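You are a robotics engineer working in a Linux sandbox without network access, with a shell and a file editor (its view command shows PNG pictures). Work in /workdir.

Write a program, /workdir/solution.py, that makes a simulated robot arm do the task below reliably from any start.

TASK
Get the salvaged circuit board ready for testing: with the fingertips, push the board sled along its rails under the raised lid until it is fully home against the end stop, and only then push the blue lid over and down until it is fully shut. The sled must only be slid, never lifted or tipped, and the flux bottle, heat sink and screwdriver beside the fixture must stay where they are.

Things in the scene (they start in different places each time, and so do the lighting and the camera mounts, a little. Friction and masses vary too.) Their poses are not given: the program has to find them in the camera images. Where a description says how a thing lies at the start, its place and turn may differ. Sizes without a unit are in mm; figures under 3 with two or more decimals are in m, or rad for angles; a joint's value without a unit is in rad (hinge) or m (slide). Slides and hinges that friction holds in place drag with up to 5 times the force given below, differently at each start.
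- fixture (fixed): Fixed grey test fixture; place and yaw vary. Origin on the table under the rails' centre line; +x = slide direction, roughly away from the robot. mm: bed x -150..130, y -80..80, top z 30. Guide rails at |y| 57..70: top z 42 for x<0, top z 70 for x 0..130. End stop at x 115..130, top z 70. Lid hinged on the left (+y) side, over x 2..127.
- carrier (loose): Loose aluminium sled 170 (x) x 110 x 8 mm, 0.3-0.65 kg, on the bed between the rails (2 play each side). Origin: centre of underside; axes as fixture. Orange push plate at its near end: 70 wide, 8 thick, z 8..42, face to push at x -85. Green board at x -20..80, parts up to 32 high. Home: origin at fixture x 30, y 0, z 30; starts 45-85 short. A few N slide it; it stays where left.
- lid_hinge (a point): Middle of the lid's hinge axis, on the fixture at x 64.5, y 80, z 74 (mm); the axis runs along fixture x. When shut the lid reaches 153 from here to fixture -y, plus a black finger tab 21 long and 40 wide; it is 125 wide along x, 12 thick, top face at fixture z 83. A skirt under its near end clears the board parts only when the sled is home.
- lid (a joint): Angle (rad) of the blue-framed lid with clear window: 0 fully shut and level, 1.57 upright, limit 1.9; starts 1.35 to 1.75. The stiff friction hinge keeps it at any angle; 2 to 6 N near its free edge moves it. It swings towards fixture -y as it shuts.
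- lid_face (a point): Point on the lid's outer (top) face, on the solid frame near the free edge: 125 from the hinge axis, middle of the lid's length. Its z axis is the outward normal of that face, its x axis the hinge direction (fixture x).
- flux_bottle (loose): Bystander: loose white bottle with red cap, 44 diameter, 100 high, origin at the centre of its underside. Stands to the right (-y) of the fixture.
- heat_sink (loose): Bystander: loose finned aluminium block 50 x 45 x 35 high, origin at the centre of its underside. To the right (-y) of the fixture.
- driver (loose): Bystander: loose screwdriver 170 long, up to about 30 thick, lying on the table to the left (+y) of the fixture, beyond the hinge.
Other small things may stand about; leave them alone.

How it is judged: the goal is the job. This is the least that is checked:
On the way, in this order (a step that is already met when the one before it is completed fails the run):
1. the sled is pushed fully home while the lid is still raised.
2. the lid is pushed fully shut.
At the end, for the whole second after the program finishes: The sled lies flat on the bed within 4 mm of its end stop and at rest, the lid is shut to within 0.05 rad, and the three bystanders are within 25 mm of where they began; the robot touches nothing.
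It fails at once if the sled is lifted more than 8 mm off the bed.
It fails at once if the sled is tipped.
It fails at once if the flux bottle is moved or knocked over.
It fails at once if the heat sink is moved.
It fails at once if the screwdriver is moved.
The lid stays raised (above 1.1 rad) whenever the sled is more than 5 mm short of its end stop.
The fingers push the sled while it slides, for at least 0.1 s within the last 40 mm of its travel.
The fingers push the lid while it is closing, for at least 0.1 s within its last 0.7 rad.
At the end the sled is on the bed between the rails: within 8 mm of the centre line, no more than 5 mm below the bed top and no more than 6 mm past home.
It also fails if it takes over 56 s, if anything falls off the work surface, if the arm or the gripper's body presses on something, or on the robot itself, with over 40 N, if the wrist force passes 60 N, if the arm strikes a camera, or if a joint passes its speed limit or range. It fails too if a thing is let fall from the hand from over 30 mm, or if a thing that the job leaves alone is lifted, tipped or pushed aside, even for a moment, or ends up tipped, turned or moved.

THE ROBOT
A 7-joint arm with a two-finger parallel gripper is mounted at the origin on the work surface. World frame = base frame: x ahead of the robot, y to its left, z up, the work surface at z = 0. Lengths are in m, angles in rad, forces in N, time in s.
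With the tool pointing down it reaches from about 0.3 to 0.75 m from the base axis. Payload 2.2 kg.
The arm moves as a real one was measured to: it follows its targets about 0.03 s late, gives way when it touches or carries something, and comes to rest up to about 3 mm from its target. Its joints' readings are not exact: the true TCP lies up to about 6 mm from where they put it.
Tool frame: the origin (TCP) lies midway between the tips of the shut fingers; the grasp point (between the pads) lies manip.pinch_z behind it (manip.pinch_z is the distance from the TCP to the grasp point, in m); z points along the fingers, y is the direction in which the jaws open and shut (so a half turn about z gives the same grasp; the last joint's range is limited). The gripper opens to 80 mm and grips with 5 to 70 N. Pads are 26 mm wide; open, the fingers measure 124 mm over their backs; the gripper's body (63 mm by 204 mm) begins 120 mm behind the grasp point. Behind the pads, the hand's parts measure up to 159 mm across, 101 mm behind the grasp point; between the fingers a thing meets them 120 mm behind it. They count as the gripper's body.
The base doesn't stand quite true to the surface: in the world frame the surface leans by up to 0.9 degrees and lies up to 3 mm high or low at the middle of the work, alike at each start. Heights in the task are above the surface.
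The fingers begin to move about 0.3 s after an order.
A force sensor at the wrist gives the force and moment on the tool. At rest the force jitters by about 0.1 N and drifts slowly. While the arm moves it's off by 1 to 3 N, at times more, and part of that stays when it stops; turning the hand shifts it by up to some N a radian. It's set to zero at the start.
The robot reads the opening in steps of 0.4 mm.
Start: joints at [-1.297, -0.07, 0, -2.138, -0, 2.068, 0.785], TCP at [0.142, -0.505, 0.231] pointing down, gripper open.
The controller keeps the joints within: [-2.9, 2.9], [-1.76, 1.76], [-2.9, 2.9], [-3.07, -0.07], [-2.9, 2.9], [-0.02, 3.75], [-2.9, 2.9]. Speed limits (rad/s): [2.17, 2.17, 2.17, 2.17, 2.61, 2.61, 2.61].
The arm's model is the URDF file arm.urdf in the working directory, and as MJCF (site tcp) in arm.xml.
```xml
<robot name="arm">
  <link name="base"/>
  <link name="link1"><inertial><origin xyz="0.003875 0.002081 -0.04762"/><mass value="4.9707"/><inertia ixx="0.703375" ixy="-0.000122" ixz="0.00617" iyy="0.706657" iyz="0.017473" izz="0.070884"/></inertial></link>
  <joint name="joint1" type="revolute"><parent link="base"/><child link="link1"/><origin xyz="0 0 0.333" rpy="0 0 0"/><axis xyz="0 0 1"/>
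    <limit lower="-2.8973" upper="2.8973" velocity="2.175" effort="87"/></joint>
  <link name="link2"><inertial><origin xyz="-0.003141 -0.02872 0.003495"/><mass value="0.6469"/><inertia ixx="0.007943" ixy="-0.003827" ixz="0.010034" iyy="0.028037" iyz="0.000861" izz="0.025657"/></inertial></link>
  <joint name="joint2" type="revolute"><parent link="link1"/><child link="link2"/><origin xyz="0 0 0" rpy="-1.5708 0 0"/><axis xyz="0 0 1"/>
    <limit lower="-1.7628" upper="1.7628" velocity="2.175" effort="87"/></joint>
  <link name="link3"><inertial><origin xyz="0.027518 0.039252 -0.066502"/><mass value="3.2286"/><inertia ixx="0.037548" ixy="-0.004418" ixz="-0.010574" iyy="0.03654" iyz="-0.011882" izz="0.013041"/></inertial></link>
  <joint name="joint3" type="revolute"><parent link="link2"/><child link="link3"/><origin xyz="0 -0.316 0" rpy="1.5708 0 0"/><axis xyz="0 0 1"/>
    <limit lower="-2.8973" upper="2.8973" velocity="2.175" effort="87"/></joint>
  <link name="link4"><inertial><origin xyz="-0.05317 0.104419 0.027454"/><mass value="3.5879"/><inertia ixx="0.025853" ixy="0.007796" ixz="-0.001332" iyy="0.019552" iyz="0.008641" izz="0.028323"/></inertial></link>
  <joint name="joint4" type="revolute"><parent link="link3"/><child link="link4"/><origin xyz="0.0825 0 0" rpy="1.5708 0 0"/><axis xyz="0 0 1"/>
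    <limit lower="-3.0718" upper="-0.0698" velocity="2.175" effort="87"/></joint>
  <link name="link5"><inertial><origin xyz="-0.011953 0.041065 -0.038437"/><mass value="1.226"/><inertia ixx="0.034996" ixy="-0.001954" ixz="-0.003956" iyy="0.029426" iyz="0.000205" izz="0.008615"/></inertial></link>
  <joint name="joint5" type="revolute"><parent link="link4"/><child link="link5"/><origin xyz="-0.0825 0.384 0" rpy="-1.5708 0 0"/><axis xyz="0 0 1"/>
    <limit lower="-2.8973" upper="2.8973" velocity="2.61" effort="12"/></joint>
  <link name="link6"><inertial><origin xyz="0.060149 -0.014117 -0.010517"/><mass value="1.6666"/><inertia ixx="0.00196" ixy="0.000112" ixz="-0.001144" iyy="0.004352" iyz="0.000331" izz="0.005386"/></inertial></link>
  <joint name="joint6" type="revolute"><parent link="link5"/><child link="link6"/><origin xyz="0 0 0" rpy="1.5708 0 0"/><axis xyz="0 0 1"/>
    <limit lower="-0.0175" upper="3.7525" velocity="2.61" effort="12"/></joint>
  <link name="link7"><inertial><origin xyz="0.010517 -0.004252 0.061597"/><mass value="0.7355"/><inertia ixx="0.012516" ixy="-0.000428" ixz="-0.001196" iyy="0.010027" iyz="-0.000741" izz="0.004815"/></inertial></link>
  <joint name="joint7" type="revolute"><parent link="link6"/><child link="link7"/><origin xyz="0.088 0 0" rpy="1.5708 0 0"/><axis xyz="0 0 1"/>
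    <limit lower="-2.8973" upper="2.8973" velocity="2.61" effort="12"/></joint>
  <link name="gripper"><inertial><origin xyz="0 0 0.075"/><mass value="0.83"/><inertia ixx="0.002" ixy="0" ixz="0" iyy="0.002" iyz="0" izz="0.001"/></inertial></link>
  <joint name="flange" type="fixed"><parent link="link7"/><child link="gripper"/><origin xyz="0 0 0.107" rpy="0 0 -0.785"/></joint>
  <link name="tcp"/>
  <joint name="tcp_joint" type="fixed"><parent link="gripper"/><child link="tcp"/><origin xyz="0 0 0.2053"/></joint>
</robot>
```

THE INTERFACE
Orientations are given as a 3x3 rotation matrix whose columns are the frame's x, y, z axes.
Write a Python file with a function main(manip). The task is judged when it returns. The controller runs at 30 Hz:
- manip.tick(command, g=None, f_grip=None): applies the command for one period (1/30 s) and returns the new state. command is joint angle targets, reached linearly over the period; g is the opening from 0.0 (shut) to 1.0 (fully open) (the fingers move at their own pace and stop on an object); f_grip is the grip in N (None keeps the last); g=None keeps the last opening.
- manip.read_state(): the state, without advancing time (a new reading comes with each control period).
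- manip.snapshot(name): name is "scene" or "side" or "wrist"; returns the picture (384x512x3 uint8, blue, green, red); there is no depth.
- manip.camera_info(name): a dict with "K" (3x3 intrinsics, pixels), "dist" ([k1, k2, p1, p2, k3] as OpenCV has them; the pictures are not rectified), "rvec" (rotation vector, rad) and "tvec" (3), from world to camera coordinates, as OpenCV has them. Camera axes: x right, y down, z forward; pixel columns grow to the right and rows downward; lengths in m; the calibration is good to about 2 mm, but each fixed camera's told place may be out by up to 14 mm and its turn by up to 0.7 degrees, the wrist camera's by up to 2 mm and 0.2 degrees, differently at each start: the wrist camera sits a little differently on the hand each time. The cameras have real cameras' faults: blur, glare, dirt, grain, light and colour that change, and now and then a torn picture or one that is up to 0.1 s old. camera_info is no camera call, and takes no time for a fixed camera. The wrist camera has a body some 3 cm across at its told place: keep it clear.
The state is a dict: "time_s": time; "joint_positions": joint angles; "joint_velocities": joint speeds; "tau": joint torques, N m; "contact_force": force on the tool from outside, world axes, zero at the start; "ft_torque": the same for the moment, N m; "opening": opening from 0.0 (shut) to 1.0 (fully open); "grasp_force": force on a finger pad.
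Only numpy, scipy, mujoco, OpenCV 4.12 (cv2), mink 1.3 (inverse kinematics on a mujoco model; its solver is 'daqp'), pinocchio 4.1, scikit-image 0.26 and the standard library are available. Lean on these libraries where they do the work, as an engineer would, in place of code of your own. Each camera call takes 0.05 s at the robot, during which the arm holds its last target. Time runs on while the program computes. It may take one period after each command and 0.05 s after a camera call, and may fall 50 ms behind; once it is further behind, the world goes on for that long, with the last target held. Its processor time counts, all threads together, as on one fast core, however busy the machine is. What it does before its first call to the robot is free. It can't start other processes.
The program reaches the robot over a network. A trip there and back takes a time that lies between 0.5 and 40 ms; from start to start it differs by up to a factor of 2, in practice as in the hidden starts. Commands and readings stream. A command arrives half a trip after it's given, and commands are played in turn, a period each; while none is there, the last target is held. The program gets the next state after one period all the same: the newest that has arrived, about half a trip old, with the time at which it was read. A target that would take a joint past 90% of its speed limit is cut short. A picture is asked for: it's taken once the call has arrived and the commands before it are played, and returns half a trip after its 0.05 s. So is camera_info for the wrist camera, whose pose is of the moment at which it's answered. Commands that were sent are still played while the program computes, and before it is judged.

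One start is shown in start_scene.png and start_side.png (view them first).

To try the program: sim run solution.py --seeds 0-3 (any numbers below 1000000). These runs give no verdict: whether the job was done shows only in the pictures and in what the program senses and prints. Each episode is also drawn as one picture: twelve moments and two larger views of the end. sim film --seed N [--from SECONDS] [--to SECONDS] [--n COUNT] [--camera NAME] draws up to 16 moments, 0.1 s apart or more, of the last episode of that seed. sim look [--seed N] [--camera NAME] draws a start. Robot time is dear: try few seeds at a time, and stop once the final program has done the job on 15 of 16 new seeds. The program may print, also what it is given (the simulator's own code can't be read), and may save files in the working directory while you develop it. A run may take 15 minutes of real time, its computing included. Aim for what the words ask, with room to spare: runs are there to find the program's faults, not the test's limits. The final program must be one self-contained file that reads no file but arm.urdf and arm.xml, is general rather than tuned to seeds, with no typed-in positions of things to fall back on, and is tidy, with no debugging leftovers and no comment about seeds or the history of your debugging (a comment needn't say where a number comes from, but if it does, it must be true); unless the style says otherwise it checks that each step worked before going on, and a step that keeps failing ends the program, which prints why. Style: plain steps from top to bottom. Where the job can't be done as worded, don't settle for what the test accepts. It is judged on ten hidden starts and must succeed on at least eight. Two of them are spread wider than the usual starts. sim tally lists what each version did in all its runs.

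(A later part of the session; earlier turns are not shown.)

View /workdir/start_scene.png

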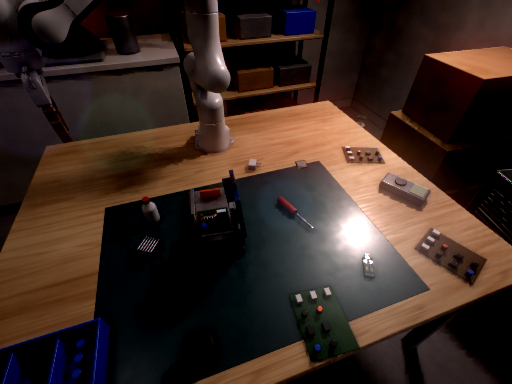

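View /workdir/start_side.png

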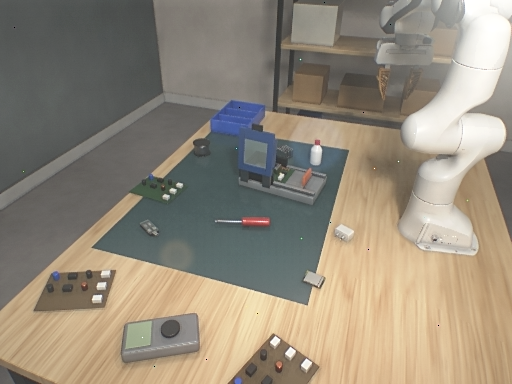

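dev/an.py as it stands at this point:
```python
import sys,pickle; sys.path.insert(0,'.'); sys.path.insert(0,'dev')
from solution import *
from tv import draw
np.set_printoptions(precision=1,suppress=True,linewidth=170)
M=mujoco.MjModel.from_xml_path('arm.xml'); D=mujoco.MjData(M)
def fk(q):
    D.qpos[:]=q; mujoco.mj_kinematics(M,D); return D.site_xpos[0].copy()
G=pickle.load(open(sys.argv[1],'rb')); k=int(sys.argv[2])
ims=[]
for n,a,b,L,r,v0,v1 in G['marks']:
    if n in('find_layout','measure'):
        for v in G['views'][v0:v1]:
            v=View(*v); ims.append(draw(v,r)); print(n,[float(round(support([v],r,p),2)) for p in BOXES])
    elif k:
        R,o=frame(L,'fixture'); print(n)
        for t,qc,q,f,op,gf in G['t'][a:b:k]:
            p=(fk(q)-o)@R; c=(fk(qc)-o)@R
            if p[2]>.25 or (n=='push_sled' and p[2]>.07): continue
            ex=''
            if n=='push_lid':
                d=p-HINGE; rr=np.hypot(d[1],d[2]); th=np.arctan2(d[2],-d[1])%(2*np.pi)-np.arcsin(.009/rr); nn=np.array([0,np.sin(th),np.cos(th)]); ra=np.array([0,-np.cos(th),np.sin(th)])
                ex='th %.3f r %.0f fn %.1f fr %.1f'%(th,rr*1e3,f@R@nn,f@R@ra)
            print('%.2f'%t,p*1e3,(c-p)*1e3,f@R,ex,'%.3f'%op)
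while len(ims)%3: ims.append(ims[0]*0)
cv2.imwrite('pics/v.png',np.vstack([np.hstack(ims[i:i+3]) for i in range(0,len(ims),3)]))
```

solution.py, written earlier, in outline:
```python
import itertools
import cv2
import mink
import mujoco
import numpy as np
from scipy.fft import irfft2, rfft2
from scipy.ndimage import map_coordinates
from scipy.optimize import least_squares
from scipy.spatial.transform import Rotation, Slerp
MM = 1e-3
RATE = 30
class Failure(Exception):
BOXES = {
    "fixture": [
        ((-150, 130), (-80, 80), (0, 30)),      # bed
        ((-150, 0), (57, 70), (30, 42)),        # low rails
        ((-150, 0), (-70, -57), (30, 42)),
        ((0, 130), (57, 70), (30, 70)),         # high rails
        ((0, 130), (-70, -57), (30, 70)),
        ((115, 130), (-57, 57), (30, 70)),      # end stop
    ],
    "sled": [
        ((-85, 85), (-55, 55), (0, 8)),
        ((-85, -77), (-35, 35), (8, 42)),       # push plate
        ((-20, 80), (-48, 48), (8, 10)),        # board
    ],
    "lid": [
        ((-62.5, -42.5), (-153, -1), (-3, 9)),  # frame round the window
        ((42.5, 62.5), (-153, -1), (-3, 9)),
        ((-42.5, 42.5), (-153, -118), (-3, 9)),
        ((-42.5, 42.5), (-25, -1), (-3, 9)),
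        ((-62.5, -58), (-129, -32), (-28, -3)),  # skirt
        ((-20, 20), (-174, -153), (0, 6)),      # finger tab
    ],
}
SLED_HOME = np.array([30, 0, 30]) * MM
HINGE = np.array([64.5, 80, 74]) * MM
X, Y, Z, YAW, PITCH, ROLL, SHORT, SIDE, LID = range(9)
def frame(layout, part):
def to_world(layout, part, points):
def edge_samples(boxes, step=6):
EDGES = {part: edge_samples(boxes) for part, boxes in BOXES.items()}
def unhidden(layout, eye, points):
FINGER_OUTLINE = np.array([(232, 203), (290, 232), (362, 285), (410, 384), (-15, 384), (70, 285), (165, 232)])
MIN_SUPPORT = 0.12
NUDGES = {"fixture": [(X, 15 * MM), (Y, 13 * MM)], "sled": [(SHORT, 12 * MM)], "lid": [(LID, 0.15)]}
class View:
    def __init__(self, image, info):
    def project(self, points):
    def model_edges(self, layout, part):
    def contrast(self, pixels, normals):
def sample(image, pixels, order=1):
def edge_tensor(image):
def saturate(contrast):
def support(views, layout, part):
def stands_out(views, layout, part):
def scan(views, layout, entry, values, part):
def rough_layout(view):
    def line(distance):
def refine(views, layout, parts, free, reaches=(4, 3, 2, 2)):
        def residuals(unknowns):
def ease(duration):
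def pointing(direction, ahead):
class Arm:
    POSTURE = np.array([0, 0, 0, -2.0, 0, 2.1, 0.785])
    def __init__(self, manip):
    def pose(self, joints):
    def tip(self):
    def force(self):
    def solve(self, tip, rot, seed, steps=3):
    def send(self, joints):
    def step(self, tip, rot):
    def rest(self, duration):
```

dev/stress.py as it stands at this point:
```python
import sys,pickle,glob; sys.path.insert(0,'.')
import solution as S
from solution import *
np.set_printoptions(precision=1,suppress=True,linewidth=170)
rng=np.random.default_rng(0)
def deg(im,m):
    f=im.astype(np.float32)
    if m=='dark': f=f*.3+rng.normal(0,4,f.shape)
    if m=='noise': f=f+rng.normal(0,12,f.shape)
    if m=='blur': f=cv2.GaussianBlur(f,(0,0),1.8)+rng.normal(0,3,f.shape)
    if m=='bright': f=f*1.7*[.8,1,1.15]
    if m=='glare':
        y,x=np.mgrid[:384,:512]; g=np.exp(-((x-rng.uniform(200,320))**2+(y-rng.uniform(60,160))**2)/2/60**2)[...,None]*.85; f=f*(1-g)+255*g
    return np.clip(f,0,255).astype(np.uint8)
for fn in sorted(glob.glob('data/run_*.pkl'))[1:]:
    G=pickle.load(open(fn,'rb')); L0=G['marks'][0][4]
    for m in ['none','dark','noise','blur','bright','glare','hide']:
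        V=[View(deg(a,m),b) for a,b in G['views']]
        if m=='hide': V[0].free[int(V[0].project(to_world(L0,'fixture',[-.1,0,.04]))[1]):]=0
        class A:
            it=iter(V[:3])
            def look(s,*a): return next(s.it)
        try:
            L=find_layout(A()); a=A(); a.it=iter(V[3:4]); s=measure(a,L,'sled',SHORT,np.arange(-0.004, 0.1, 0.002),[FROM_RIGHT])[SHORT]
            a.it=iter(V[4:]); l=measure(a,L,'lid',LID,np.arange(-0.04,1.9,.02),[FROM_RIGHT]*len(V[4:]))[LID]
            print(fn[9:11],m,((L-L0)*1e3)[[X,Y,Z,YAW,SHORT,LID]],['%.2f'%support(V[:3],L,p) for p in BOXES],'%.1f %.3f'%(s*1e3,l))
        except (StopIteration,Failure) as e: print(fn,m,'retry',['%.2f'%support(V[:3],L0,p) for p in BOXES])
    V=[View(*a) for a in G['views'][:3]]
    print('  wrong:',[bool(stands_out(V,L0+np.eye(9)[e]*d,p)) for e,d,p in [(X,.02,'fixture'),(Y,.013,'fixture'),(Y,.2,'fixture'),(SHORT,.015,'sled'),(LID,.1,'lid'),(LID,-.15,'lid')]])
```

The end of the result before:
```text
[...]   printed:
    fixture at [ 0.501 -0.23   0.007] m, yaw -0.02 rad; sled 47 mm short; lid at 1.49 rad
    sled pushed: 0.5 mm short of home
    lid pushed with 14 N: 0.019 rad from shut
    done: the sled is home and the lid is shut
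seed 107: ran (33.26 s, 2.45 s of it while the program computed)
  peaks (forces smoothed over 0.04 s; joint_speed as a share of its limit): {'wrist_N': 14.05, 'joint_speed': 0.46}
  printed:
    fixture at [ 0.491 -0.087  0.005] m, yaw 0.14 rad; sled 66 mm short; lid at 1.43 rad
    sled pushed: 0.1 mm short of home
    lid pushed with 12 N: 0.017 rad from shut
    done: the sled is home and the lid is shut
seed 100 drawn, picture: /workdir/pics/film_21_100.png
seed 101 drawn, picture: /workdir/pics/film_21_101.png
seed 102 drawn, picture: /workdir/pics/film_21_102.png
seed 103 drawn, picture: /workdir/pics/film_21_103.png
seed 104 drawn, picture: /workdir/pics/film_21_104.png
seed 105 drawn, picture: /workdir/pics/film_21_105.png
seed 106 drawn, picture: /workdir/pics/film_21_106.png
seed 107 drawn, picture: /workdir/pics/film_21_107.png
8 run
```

```bash
cd /workdir; sim film --seed 102 --from 19 --to 29 --n 12 --camera side; python -c "
import cv2,numpy as np
ims=[cv2.resize(cv2.imread('pics/film_21_%d.png'%i)[675:],None,fx=.8,fy=.8) for i in range(100,108)]
cv2.imwrite('pics/v.png',np.vstack([np.hstack(ims[i:i+2]) for i in range(0,8,2)]))"; cp $(ls -t pics/film* | head -1) pics/v1.png
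```

View /workdir/pics/v1.png

View /workdir/pics/v.png

```text
picture: /workdir/pics/part_0_102.png
```

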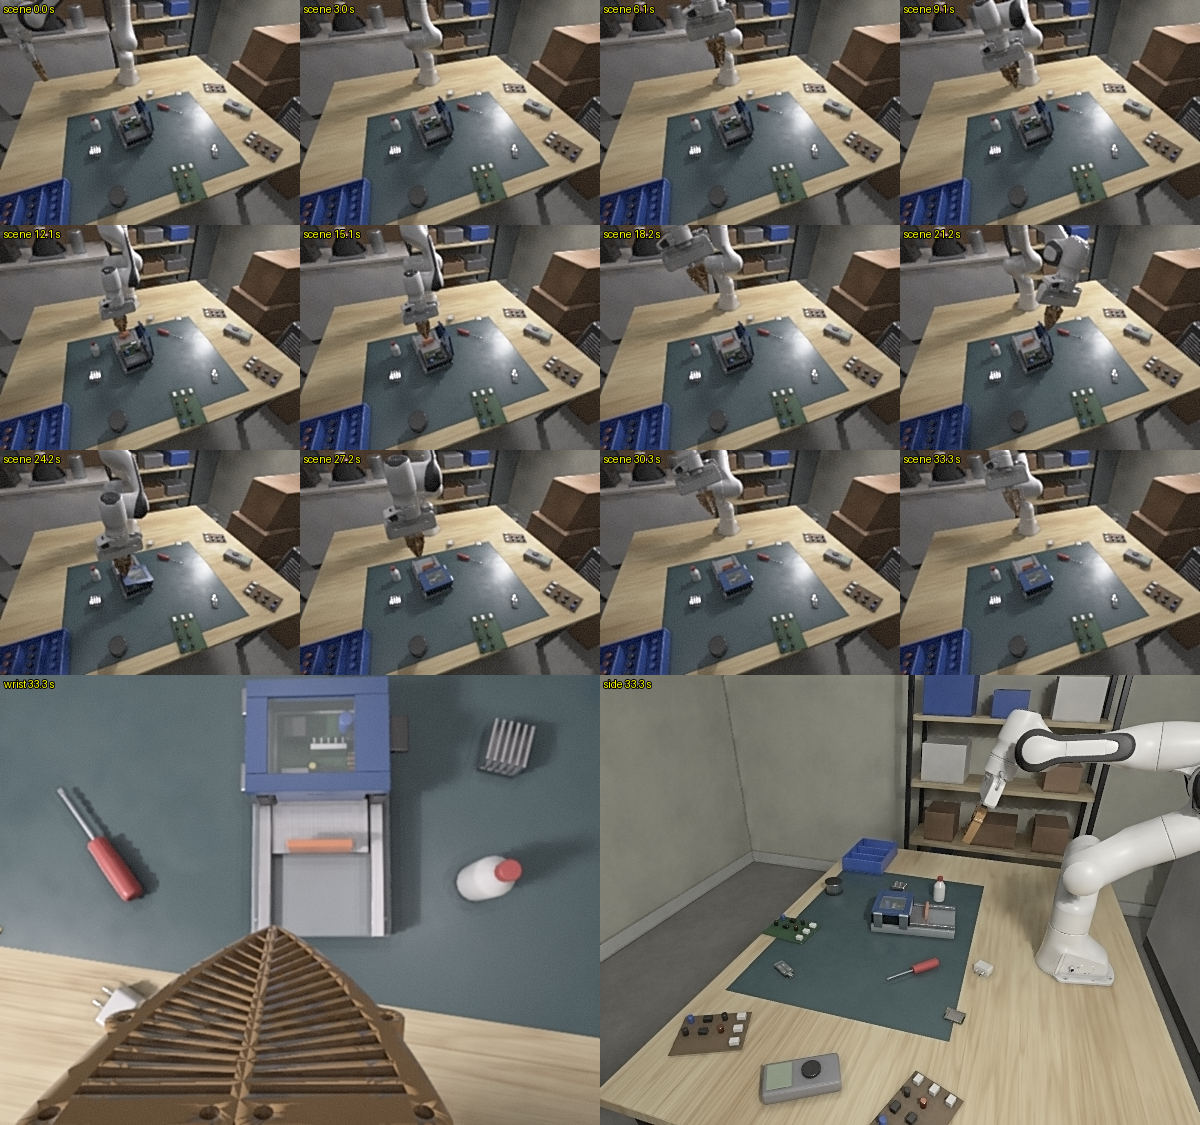

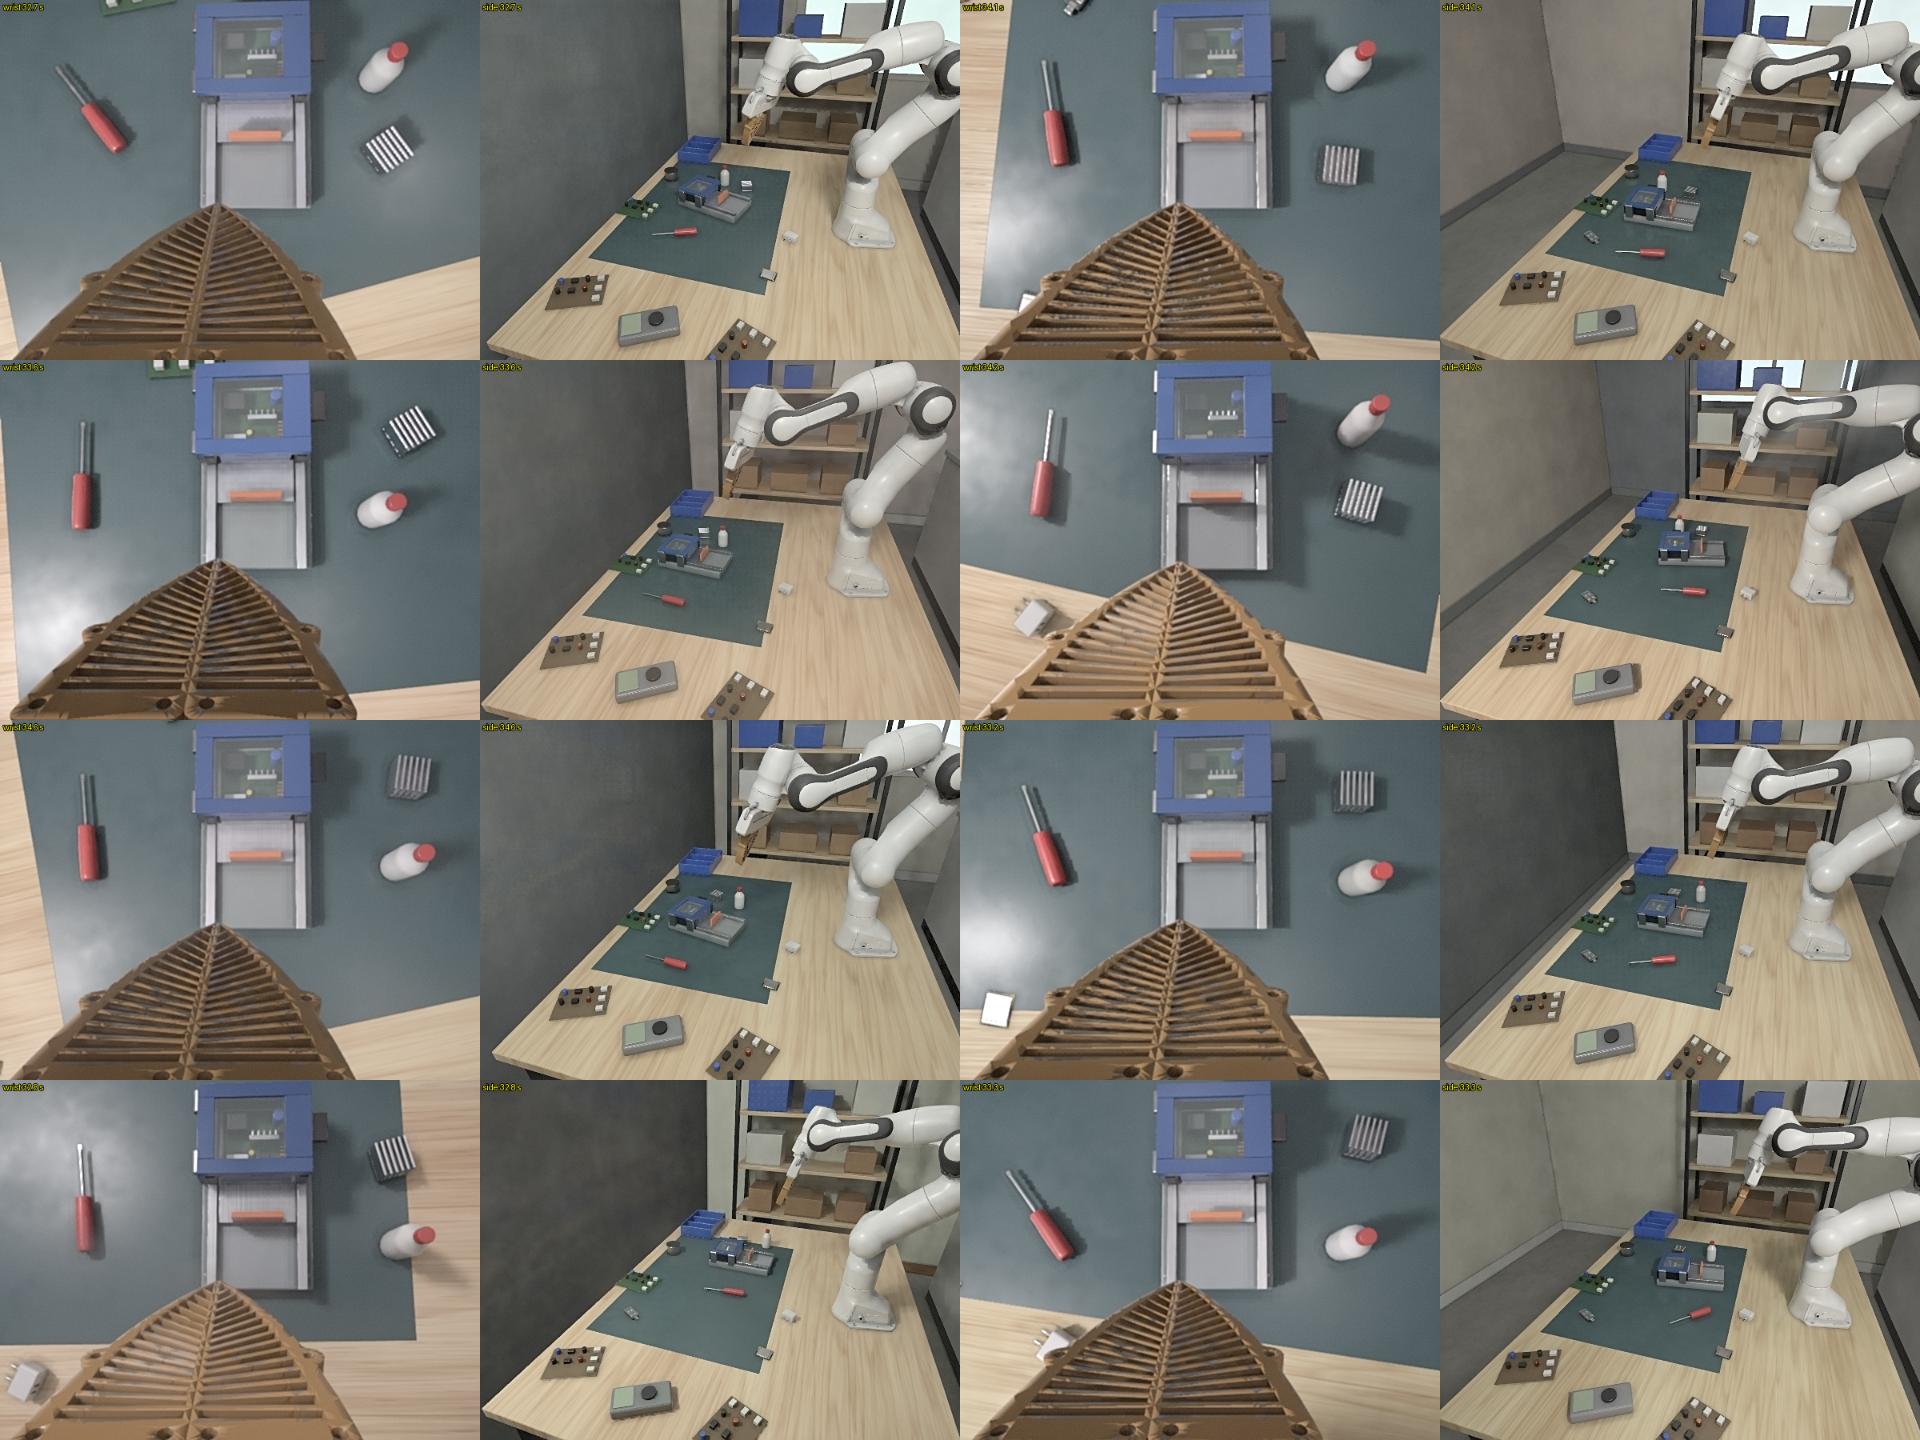

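```bash
cd /workdir; cat solution.py dev/hook.py > dev/dbg.py; sim run dev/dbg.py --seeds 102; python dev/an.py data/run_08.pkl 3 | sed -n '/push_lid/,$p' | awk 'NR<26 || NR>58'
```

View /workdir/pics/v.png

```text
seed 102: ran (33.35 s, 2.8 s of it while the program computed)
  peaks (forces smoothed over 0.04 s; joint_speed as a share of its limit): {'wrist_N': 15.82, 'joint_speed': 0.6}
  printed:
    fixture at [ 0.619 -0.001  0.003] m, yaw -0.12 rad; sled 58 mm short; lid at 1.83 rad
    sled pushed: -0.1 mm short of home
    lid pushed with 14 N: 0.027 rad from shut
    done: the sled is home and the lid is shut
    data/run_08.pkl
seed 102 drawn, picture: /workdir/pics/film_22_102.png
1 run
push_lid
19.26 [ 42.8 164.4 246.7] [-0.  -1.2 -5.2] [-0.4  0.   0.2] th 1.979 r 192 fn -0.1 fr 0.2 0.005
19.36 [ 41.9 160.4 235.6] [ 0.9 -1.6 -4.2] [ 0.1 -0.2 -0. ] th 1.982 r 181 fn -0.1 fr -0.1 0.005
19.46 [ 41.9 155.8 224.7] [ 0.8 -1.6 -3.9] [ 0.1 -0.   0.4] th 1.983 r 169 fn -0.1 fr 0.3 0.005
19.56 [ 42.2 150.9 214.3] [ 0.6 -1.2 -3.7] [0.7 0.1 0. ] th 1.982 r 157 fn 0.0 fr 0.1 0.005
19.66 [ 42.1 146.8 204.6] [ 0.7 -0.9 -2.4] [-0.  -0.2 -0.1] th 1.982 r 147 fn -0.1 fr -0.2 0.005
19.76 [ 42.1 143.7 197.1] [ 0.6 -0.3 -0.9] [-0.4  0.2 -0.7] th 1.983 r 139 fn 0.4 fr -0.5 0.005
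19.86 [ 42.3 142.  193.1] [0.4 0.4 0.9] [ 0.4 -0.1 -0.5] th 1.983 r 134 fn 0.1 fr -0.5 0.005
19.96 [ 42.5 142.  192.8] [0.3 0.4 1.2] [ 0.2 -0.1  0.3] th 1.985 r 134 fn -0.2 fr 0.2 0.005
20.06 [ 42.3 142.7 192.9] [ 0.5 -0.3  1.2] [ 0.3 -0.1  0. ] th 1.989 r 134 fn -0.1 fr -0.0 0.005
20.16 [ 42.4 142.5 192.9] [ 0.4 -0.3  1.3] [ 0.3 -0.3 -0.2] th 1.988 r 134 fn -0.2 fr -0.3 0.005
20.26 [ 42.8 141.5 193.3] [-0.  -0.6  1.5] [ 0.  -0.   0.1] th 1.980 r 134 fn -0.0 fr 0.0 0.005
20.36 [ 43.6 139.9 194.6] [-0.8 -0.6  1. ] [-0.2  0.1 -0.1] th 1.965 r 135 fn 0.2 fr -0.0 0.005
20.46 [ 43.8 138.4 195.6] [-1.  -0.7  0.7] [ 0.3 -0.  -0.1] th 1.952 r 135 fn -0.0 fr -0.1 0.005
20.56 [ 43.7 136.8 196.4] [-0.9 -0.6  0.7] [-0.1 -0.   0.1] th 1.938 r 135 fn -0.1 fr 0.1 0.005
20.66 [ 43.7 135.1 197. ] [-0.9 -0.6  0.8] [0.2 0.3 0.1] th 1.925 r 135 fn 0.2 fr 0.2 0.005
20.76 [ 43.7 133.6 197.7] [-0.9 -0.6  0.8] [-0.1  0.5 -0.2] th 1.912 r 135 fn 0.5 fr 0.0 0.005
20.86 [ 43.7 131.9 198.5] [-0.9 -0.6  0.7] [-0.3  0.2 -0.2] th 1.899 r 135 fn 0.3 fr -0.1 0.005
20.96 [ 43.7 130.3 199.1] [-0.9 -0.6  0.7] [-0.2  0.2  0. ] th 1.886 r 135 fn 0.2 fr 0.1 0.005
21.06 [ 43.7 128.6 199.8] [-0.9 -0.6  0.7] [-0.   0.1 -0.2] th 1.873 r 135 fn 0.2 fr -0.1 0.005
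21.16 [ 43.7 127.  200.4] [-0.9 -0.6  0.7] [0.  0.6 0. ] th 1.860 r 135 fn 0.6 fr 0.2 0.005
21.26 [ 43.7 125.3 201. ] [-0.9 -0.7  0.7] [-0.  -0.2 -0. ] th 1.847 r 135 fn -0.2 fr -0.1 0.005
21.36 [ 43.5 123.3 201.6] [-0.7 -2.   1.3] [-0.1  0.4 -0.9] th 1.831 r 135 fn 0.6 fr -0.8 0.005
21.46 [ 43.  121.3 202.3] [-0.3 -4.7  2. ] [-0.4  4.2 -2.2] th 1.815 r 135 fn 4.6 fr -1.1 0.005
21.56 [ 42.8 120.5 202.7] [-0.  -9.8  3.1] [-0.2  7.8 -2.8] th 1.809 r 135 fn 8.2 fr -0.9 0.005
24.96 [ 43.6 -46.  116. ] [-0.8 -4.4 -5.9] [-0.1  3.9  4.8] th 0.254 r 133 fn 5.6 fr -2.5 0.005
25.06 [ 43.6 -48.  110.2] [-0.8 -3.9 -6. ] [-0.   3.4  5.4] th 0.208 r 133 fn 6.0 fr -2.3 0.005
25.16 [ 43.6 -49.7 104.4] [-0.8 -3.4 -5.6] [-0.2  3.7  5.2] th 0.162 r 133 fn 5.7 fr -2.8 0.005
25.26 [ 43.7 -50.6  99.3] [-0.9 -3.1 -4.4] [0.1 3.1 4.7] th 0.123 r 133 fn 5.0 fr -2.5 0.005
25.36 [ 43.7 -51.1  96.2] [-0.9 -3.  -3.6] [-0.4  2.8  4.8] th 0.100 r 133 fn 5.0 fr -2.3 0.005
25.46 [ 43.7 -51.2  95. ] [-0.9 -3.  -4.2] [-0.2  2.9  5.5] th 0.091 r 133 fn 5.7 fr -2.4 0.005
25.56 [ 43.7 -51.4  93.9] [-0.9 -3.1 -4.8] [-0.2  2.5  5.7] th 0.082 r 133 fn 5.8 fr -2.0 0.005
25.66 [ 43.7 -51.6  91.9] [-0.9 -3.  -4.6] [0.2 2.8 5.3] th 0.068 r 133 fn 5.4 fr -2.5 0.005
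25.76 [ 43.7 -51.9  89.9] [-1.  -2.9 -4.3] [0.2 2.9 5.3] th 0.052 r 133 fn 5.4 fr -2.6 0.005
25.86 [ 43.8 -52.   88.3] [-1.  -2.9 -4.5] [-0.9  2.7  7.7] th 0.040 r 133 fn 7.8 fr -2.4 0.005
25.96 [ 43.9 -52.   88.1] [-1.1 -3.1 -6. ] [-1.6  3.   9.4] th 0.039 r 133 fn 9.5 fr -2.6 0.005
26.06 [ 43.9 -51.9  87.8] [-1.1 -3.2 -7.5] [-2.7  3.  12.1] th 0.036 r 133 fn 12.2 fr -2.6 0.005
26.16 [ 43.9 -51.9  87.5] [-1.1 -3.3 -8.4] [-3.7  3.2 14.7] th 0.034 r 133 fn 14.8 fr -2.6 0.005
26.26 [ 43.9 -51.9  87.5] [-1.2 -3.3 -8.3] [-4.  3. 15.] th 0.034 r 133 fn 15.0 fr -2.5 0.005
26.36 [ 43.9 -51.9  87.5] [-1.2 -3.2 -6.7] [-3.7  3.  14.9] th 0.034 r 133 fn 15.0 fr -2.5 0.005
26.46 [ 44.2 -52.   88.2] [-1.4 -3.  -3. ] [-2.7  2.8  9.4] th 0.039 r 133 fn 9.5 fr -2.4 0.005
26.56 [ 44.1 -52.5  89.5] [-1.4 -2.2  1.8] [0.6 1.2 1.9] th 0.049 r 133 fn 1.9 fr -1.1 0.005
26.66 [ 43.2 -54.8  92.6] [-0.4  0.4  5.8] [-0.3 -0.4 -0.8] th 0.071 r 136 fn -0.9 fr 0.4 0.005
26.76 [ 43.5 -54.7 100.7] [-0.8  0.6  4.7] [ 0.3 -0.2 -0.4] th 0.130 r 137 fn -0.5 fr 0.1 0.005
26.86 [ 43.2 -53.3 109.4] [-0.4 -0.6  2.2] [0.2 0.2 0.5] th 0.194 r 138 fn 0.5 fr -0.2 0.005
26.96 [ 42.8 -53.1 114.5] [-0.  -0.5  1.4] [0.3 0.3 0.1] th 0.231 r 139 fn 0.2 fr -0.3 0.005
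27.06 [ 42.9 -53.5 116.8] [-0.1 -0.1  0.8] [-0.1  0.1  0.1] th 0.246 r 140 fn 0.1 fr -0.0 0.005
27.16 [ 42.9 -53.4 117.6] [-1.6 -0.4  4.7] [ 0.  -0.2 -1. ] th 0.252 r 140 fn -1.0 fr -0.1 0.005
27.26 [ 42.  -53.4 124.2] [-5.  -0.9 11. ] [ 0.7  0.4 -2.7] th 0.297 r 143 fn -2.5 fr -1.1 0.005
27.36 [ 37.6 -54.1 142.2] [-6.7 -0.9 11.7] [ 0.8 -0.  -1.1] th 0.411 r 150 fn -1.0 fr -0.4 0.005
27.46 [ 29.6 -55.  166.6] [-6.1 -0.9  9.8] [ 0.3 -0.5 -0.5] th 0.546 r 164 fn -0.7 fr 0.2 0.005
27.56 [ 21.1 -55.9 191. ] [-5.4 -0.9  9.3] [ 0.2 -0.2 -0. ] th 0.660 r 179 fn -0.1 fr 0.1 0.005
27.66 [ 13.2 -56.9 214.3] [-5.  -0.9  9.1] [ 0.   0.5 -0.6] th 0.752 r 196 fn -0.1 fr -0.8 0.005
27.76 [  5.2 -57.7 236.1] [-3.7 -0.9  7.6] [-0.4 -0.6  0.2] th 0.824 r 213 fn -0.3 fr 0.5 0.005
measure [0.49, 0.4, 0.39]
measure [0.62, 0.43, 0.41]
```

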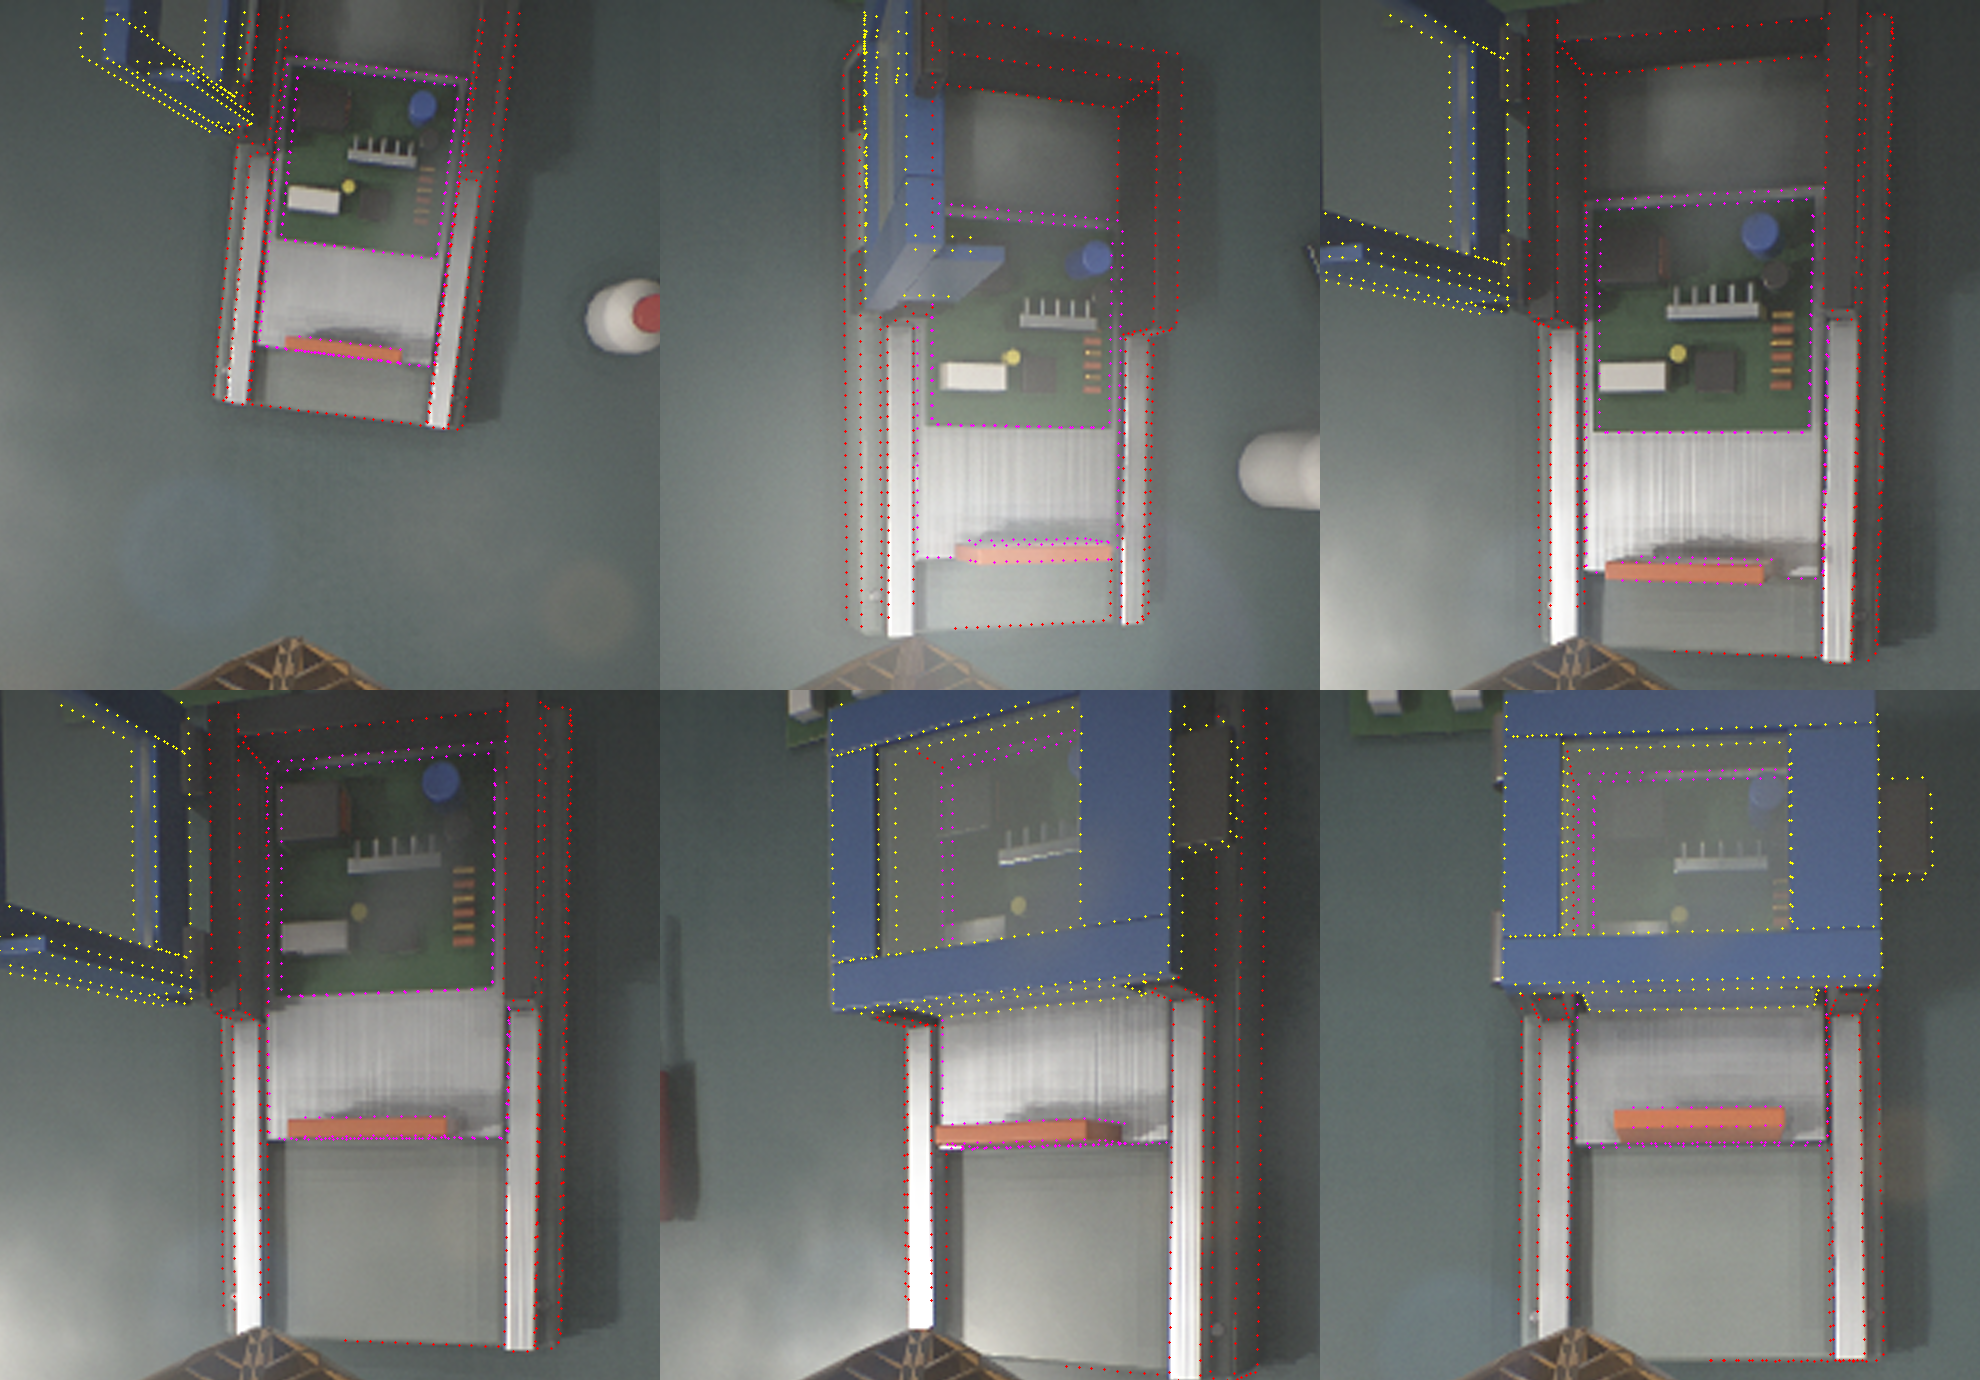

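```bash
cd /workdir; cat > dev/curve.py <<'E'
import sys,pickle,glob; sys.path.insert(0,'.')
from solution import *
from scipy.signal import find_peaks
def sup2(views,L,part):
    tot=[]
    for v in views:
        _,px,n=v.model_edges(L,part)
        k=np.unique(np.round(px/3),axis=0,return_index=True)[1]
        tot.append(v.contrast(px[k],n[k]))
    t=saturate(np.concatenate(tot)); return t.sum()/(len(t)+10)
def blue(v):
    b,g,r=cv2.split(cv2.GaussianBlur(v.image.astype(np.float32),(0,0),1)); return np.clip(8*(b-g)/(b+20)-1,0,1)
g=np.mgrid[-60:61:5,-150:0:5].reshape(2,-1).T
def sup3(views,L,part):
    return np.mean(np.concatenate([sample(v.b,v.model_edges(L,part)[1]) for v in views]))
for fn in sorted(glob.glob('data/run_*.pkl')):
    G=pickle.load(open(fn,'rb')); L=G['marks'][0][4].copy(); V=[View(*a) for a in G['views'][:3]]
    for v in V: v.b=blue(v)
    L=refine(V,L*[1,1,1,1,0,0,1,1,1],['fixture'],[X,Y,Z,YAW]); A=np.arange(1.15,1.91,.01); out=fn[9:11]+' %.3f '%L[LID]
    for f in (support,sup2,sup3):
        c=np.array([f(V,np.r_[L[:8],a],'lid') for a in A]); p=find_peaks(c,distance=5)[0]; p=p[np.argsort(-c[p])][:2]
        out+=' | '+' '.join('%.2f:%.2f'%(A[i],c[i]) for i in p)
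    print(out)
E
OMP_NUM_THREADS=1 python dev/curve.py
```

```text
00 1.575  | 1.57:0.33 1.65:0.27 | 1.57:0.41 1.65:0.30 | 1.64:0.47 1.53:0.46
01 1.576  | 1.58:0.32 1.66:0.26 | 1.58:0.37 1.66:0.27 | 1.64:0.32 1.57:0.30
02 1.374  | 1.38:0.40 1.25:0.26 | 1.38:0.43 1.25:0.29 | 1.44:0.42 1.50:0.39
03 1.715  | 1.72:0.37 1.79:0.28 | 1.72:0.41 1.79:0.28 | 1.18:0.23 1.66:0.22
04 1.629  | 1.63:0.31 1.71:0.22 | 1.63:0.34 1.71:0.23 | 1.58:0.28 1.70:0.28
05 1.544  | 1.55:0.28 1.63:0.25 | 1.55:0.32 1.63:0.27 | 1.53:0.29 1.63:0.29
06 1.645  | 1.65:0.36 1.79:0.27 | 1.65:0.39 1.73:0.28 | 1.61:0.09 1.17:0.07
07 1.649  | 1.65:0.39 1.72:0.35 | 1.65:0.42 1.72:0.34 | 1.69:0.37 1.64:0.35
08 1.834  | 1.83:0.32 1.76:0.31 | 1.76:0.34 1.83:0.33 | 1.70:0.11 1.82:0.10
```

```bash
cd /workdir; cat > dev/curve.py <<'E'
import sys,pickle,glob; sys.path.insert(0,'.')
from solution import *
exec(open('dev/stress.py').read().split("for fn in")[0].split("linewidth=170)")[1])
def lid_mask(v,L):
    m=np.zeros(v.free.shape,np.uint8)
    for box in BOXES['lid'][:-1]:
        c=v.project(to_world(L,'lid',np.array(list(itertools.product(*box)))*MM))
        cv2.fillConvexPoly(m,cv2.convexHull(np.int32(c*8)),1,shift=3)
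    return m
def sil(V,L,A):
    s=0
    for v in V:
        b,g,r=cv2.split(cv2.GaussianBlur(v.image.astype(np.float32),(0,0),1)); bl=(b-g)/(b+g+30)
        M=np.array([lid_mask(v,np.r_[L[:8],a]) for a in A]); roi=M.any(0)&(v.free>0)
        s=s+np.nan_to_num(np.corrcoef(bl[roi],M[:,roi])[0,1:])
    return s/len(V)
for fn in sorted(glob.glob('data/run_*.pkl')):
  G=pickle.load(open(fn,'rb')); L=G['marks'][0][4].copy(); out=fn[9:11]+' %.3f '%L[LID]
  for m in ['none','dark','noise','blur','bright','glare']:
    V=[View(deg(a,m),b) for a,b in G['views'][:3]]; A=np.arange(1.15,1.91,.015)
    c=sil(V,L*[1,1,1,1,0,0,1,1,1],A); i=c.argmax(); out+=' | %.2f %.2f/%.2f'%(A[i],c[i],max(c[i-5],c[min(i+5,len(A)-1)]))
  print(out)
E
OMP_NUM_THREADS=1 python dev/curve.py 2>&1 | grep -v -i warn
```

```text
00 1.575  | 1.57 0.80/0.66 | 1.57 0.78/0.63 | 1.57 0.77/0.64 | 1.58 0.81/0.63 | 1.58 0.73/0.62 | 1.57 0.75/0.63
01 1.576  | 1.58 0.76/0.52 | 1.58 0.64/0.45 | 1.58 0.68/0.47 | 1.58 0.77/0.55 | 1.58 0.76/0.52 | 1.58 0.67/0.45
02 1.374  | 1.37 0.80/0.68 | 1.39 0.72/0.57 | 1.39 0.71/0.58 | 1.39 0.82/0.66 | 1.37 0.72/0.58 | 1.39 0.74/0.60
03 1.715  | 1.72 0.72/0.53 | 1.72 0.61/0.44 | 1.72 0.62/0.46 | 1.72 0.73/0.54 | 1.72 0.72/0.53 | 1.72 0.71/0.50
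04 1.629  | 1.64 0.74/0.57 | 1.64 0.68/0.53 | 1.64 0.68/0.53 | 1.64 0.77/0.59 | 1.64 0.74/0.56 | 1.64 0.65/0.50
05 1.544  | 1.55 0.71/0.53 | 1.55 0.65/0.49 | 1.55 0.65/0.49 | 1.55 0.72/0.55 | 1.55 0.61/0.47 | 1.55 0.61/0.42
06 1.645  | 1.66 0.76/0.55 | 1.66 0.65/0.47 | 1.66 0.64/0.47 | 1.66 0.76/0.57 | 1.66 0.75/0.54 | 1.66 0.68/0.49
07 1.649  | 1.66 0.78/0.56 | 1.66 0.70/0.50 | 1.66 0.70/0.50 | 1.66 0.79/0.58 | 1.66 0.78/0.56 | 1.66 0.73/0.49
08 1.834  | 1.76 0.79/0.63 | 1.76 0.65/0.52 | 1.76 0.67/0.53 | 1.76 0.80/0.65 | 1.76 0.79/0.63 | 1.76 0.73/0.57
```

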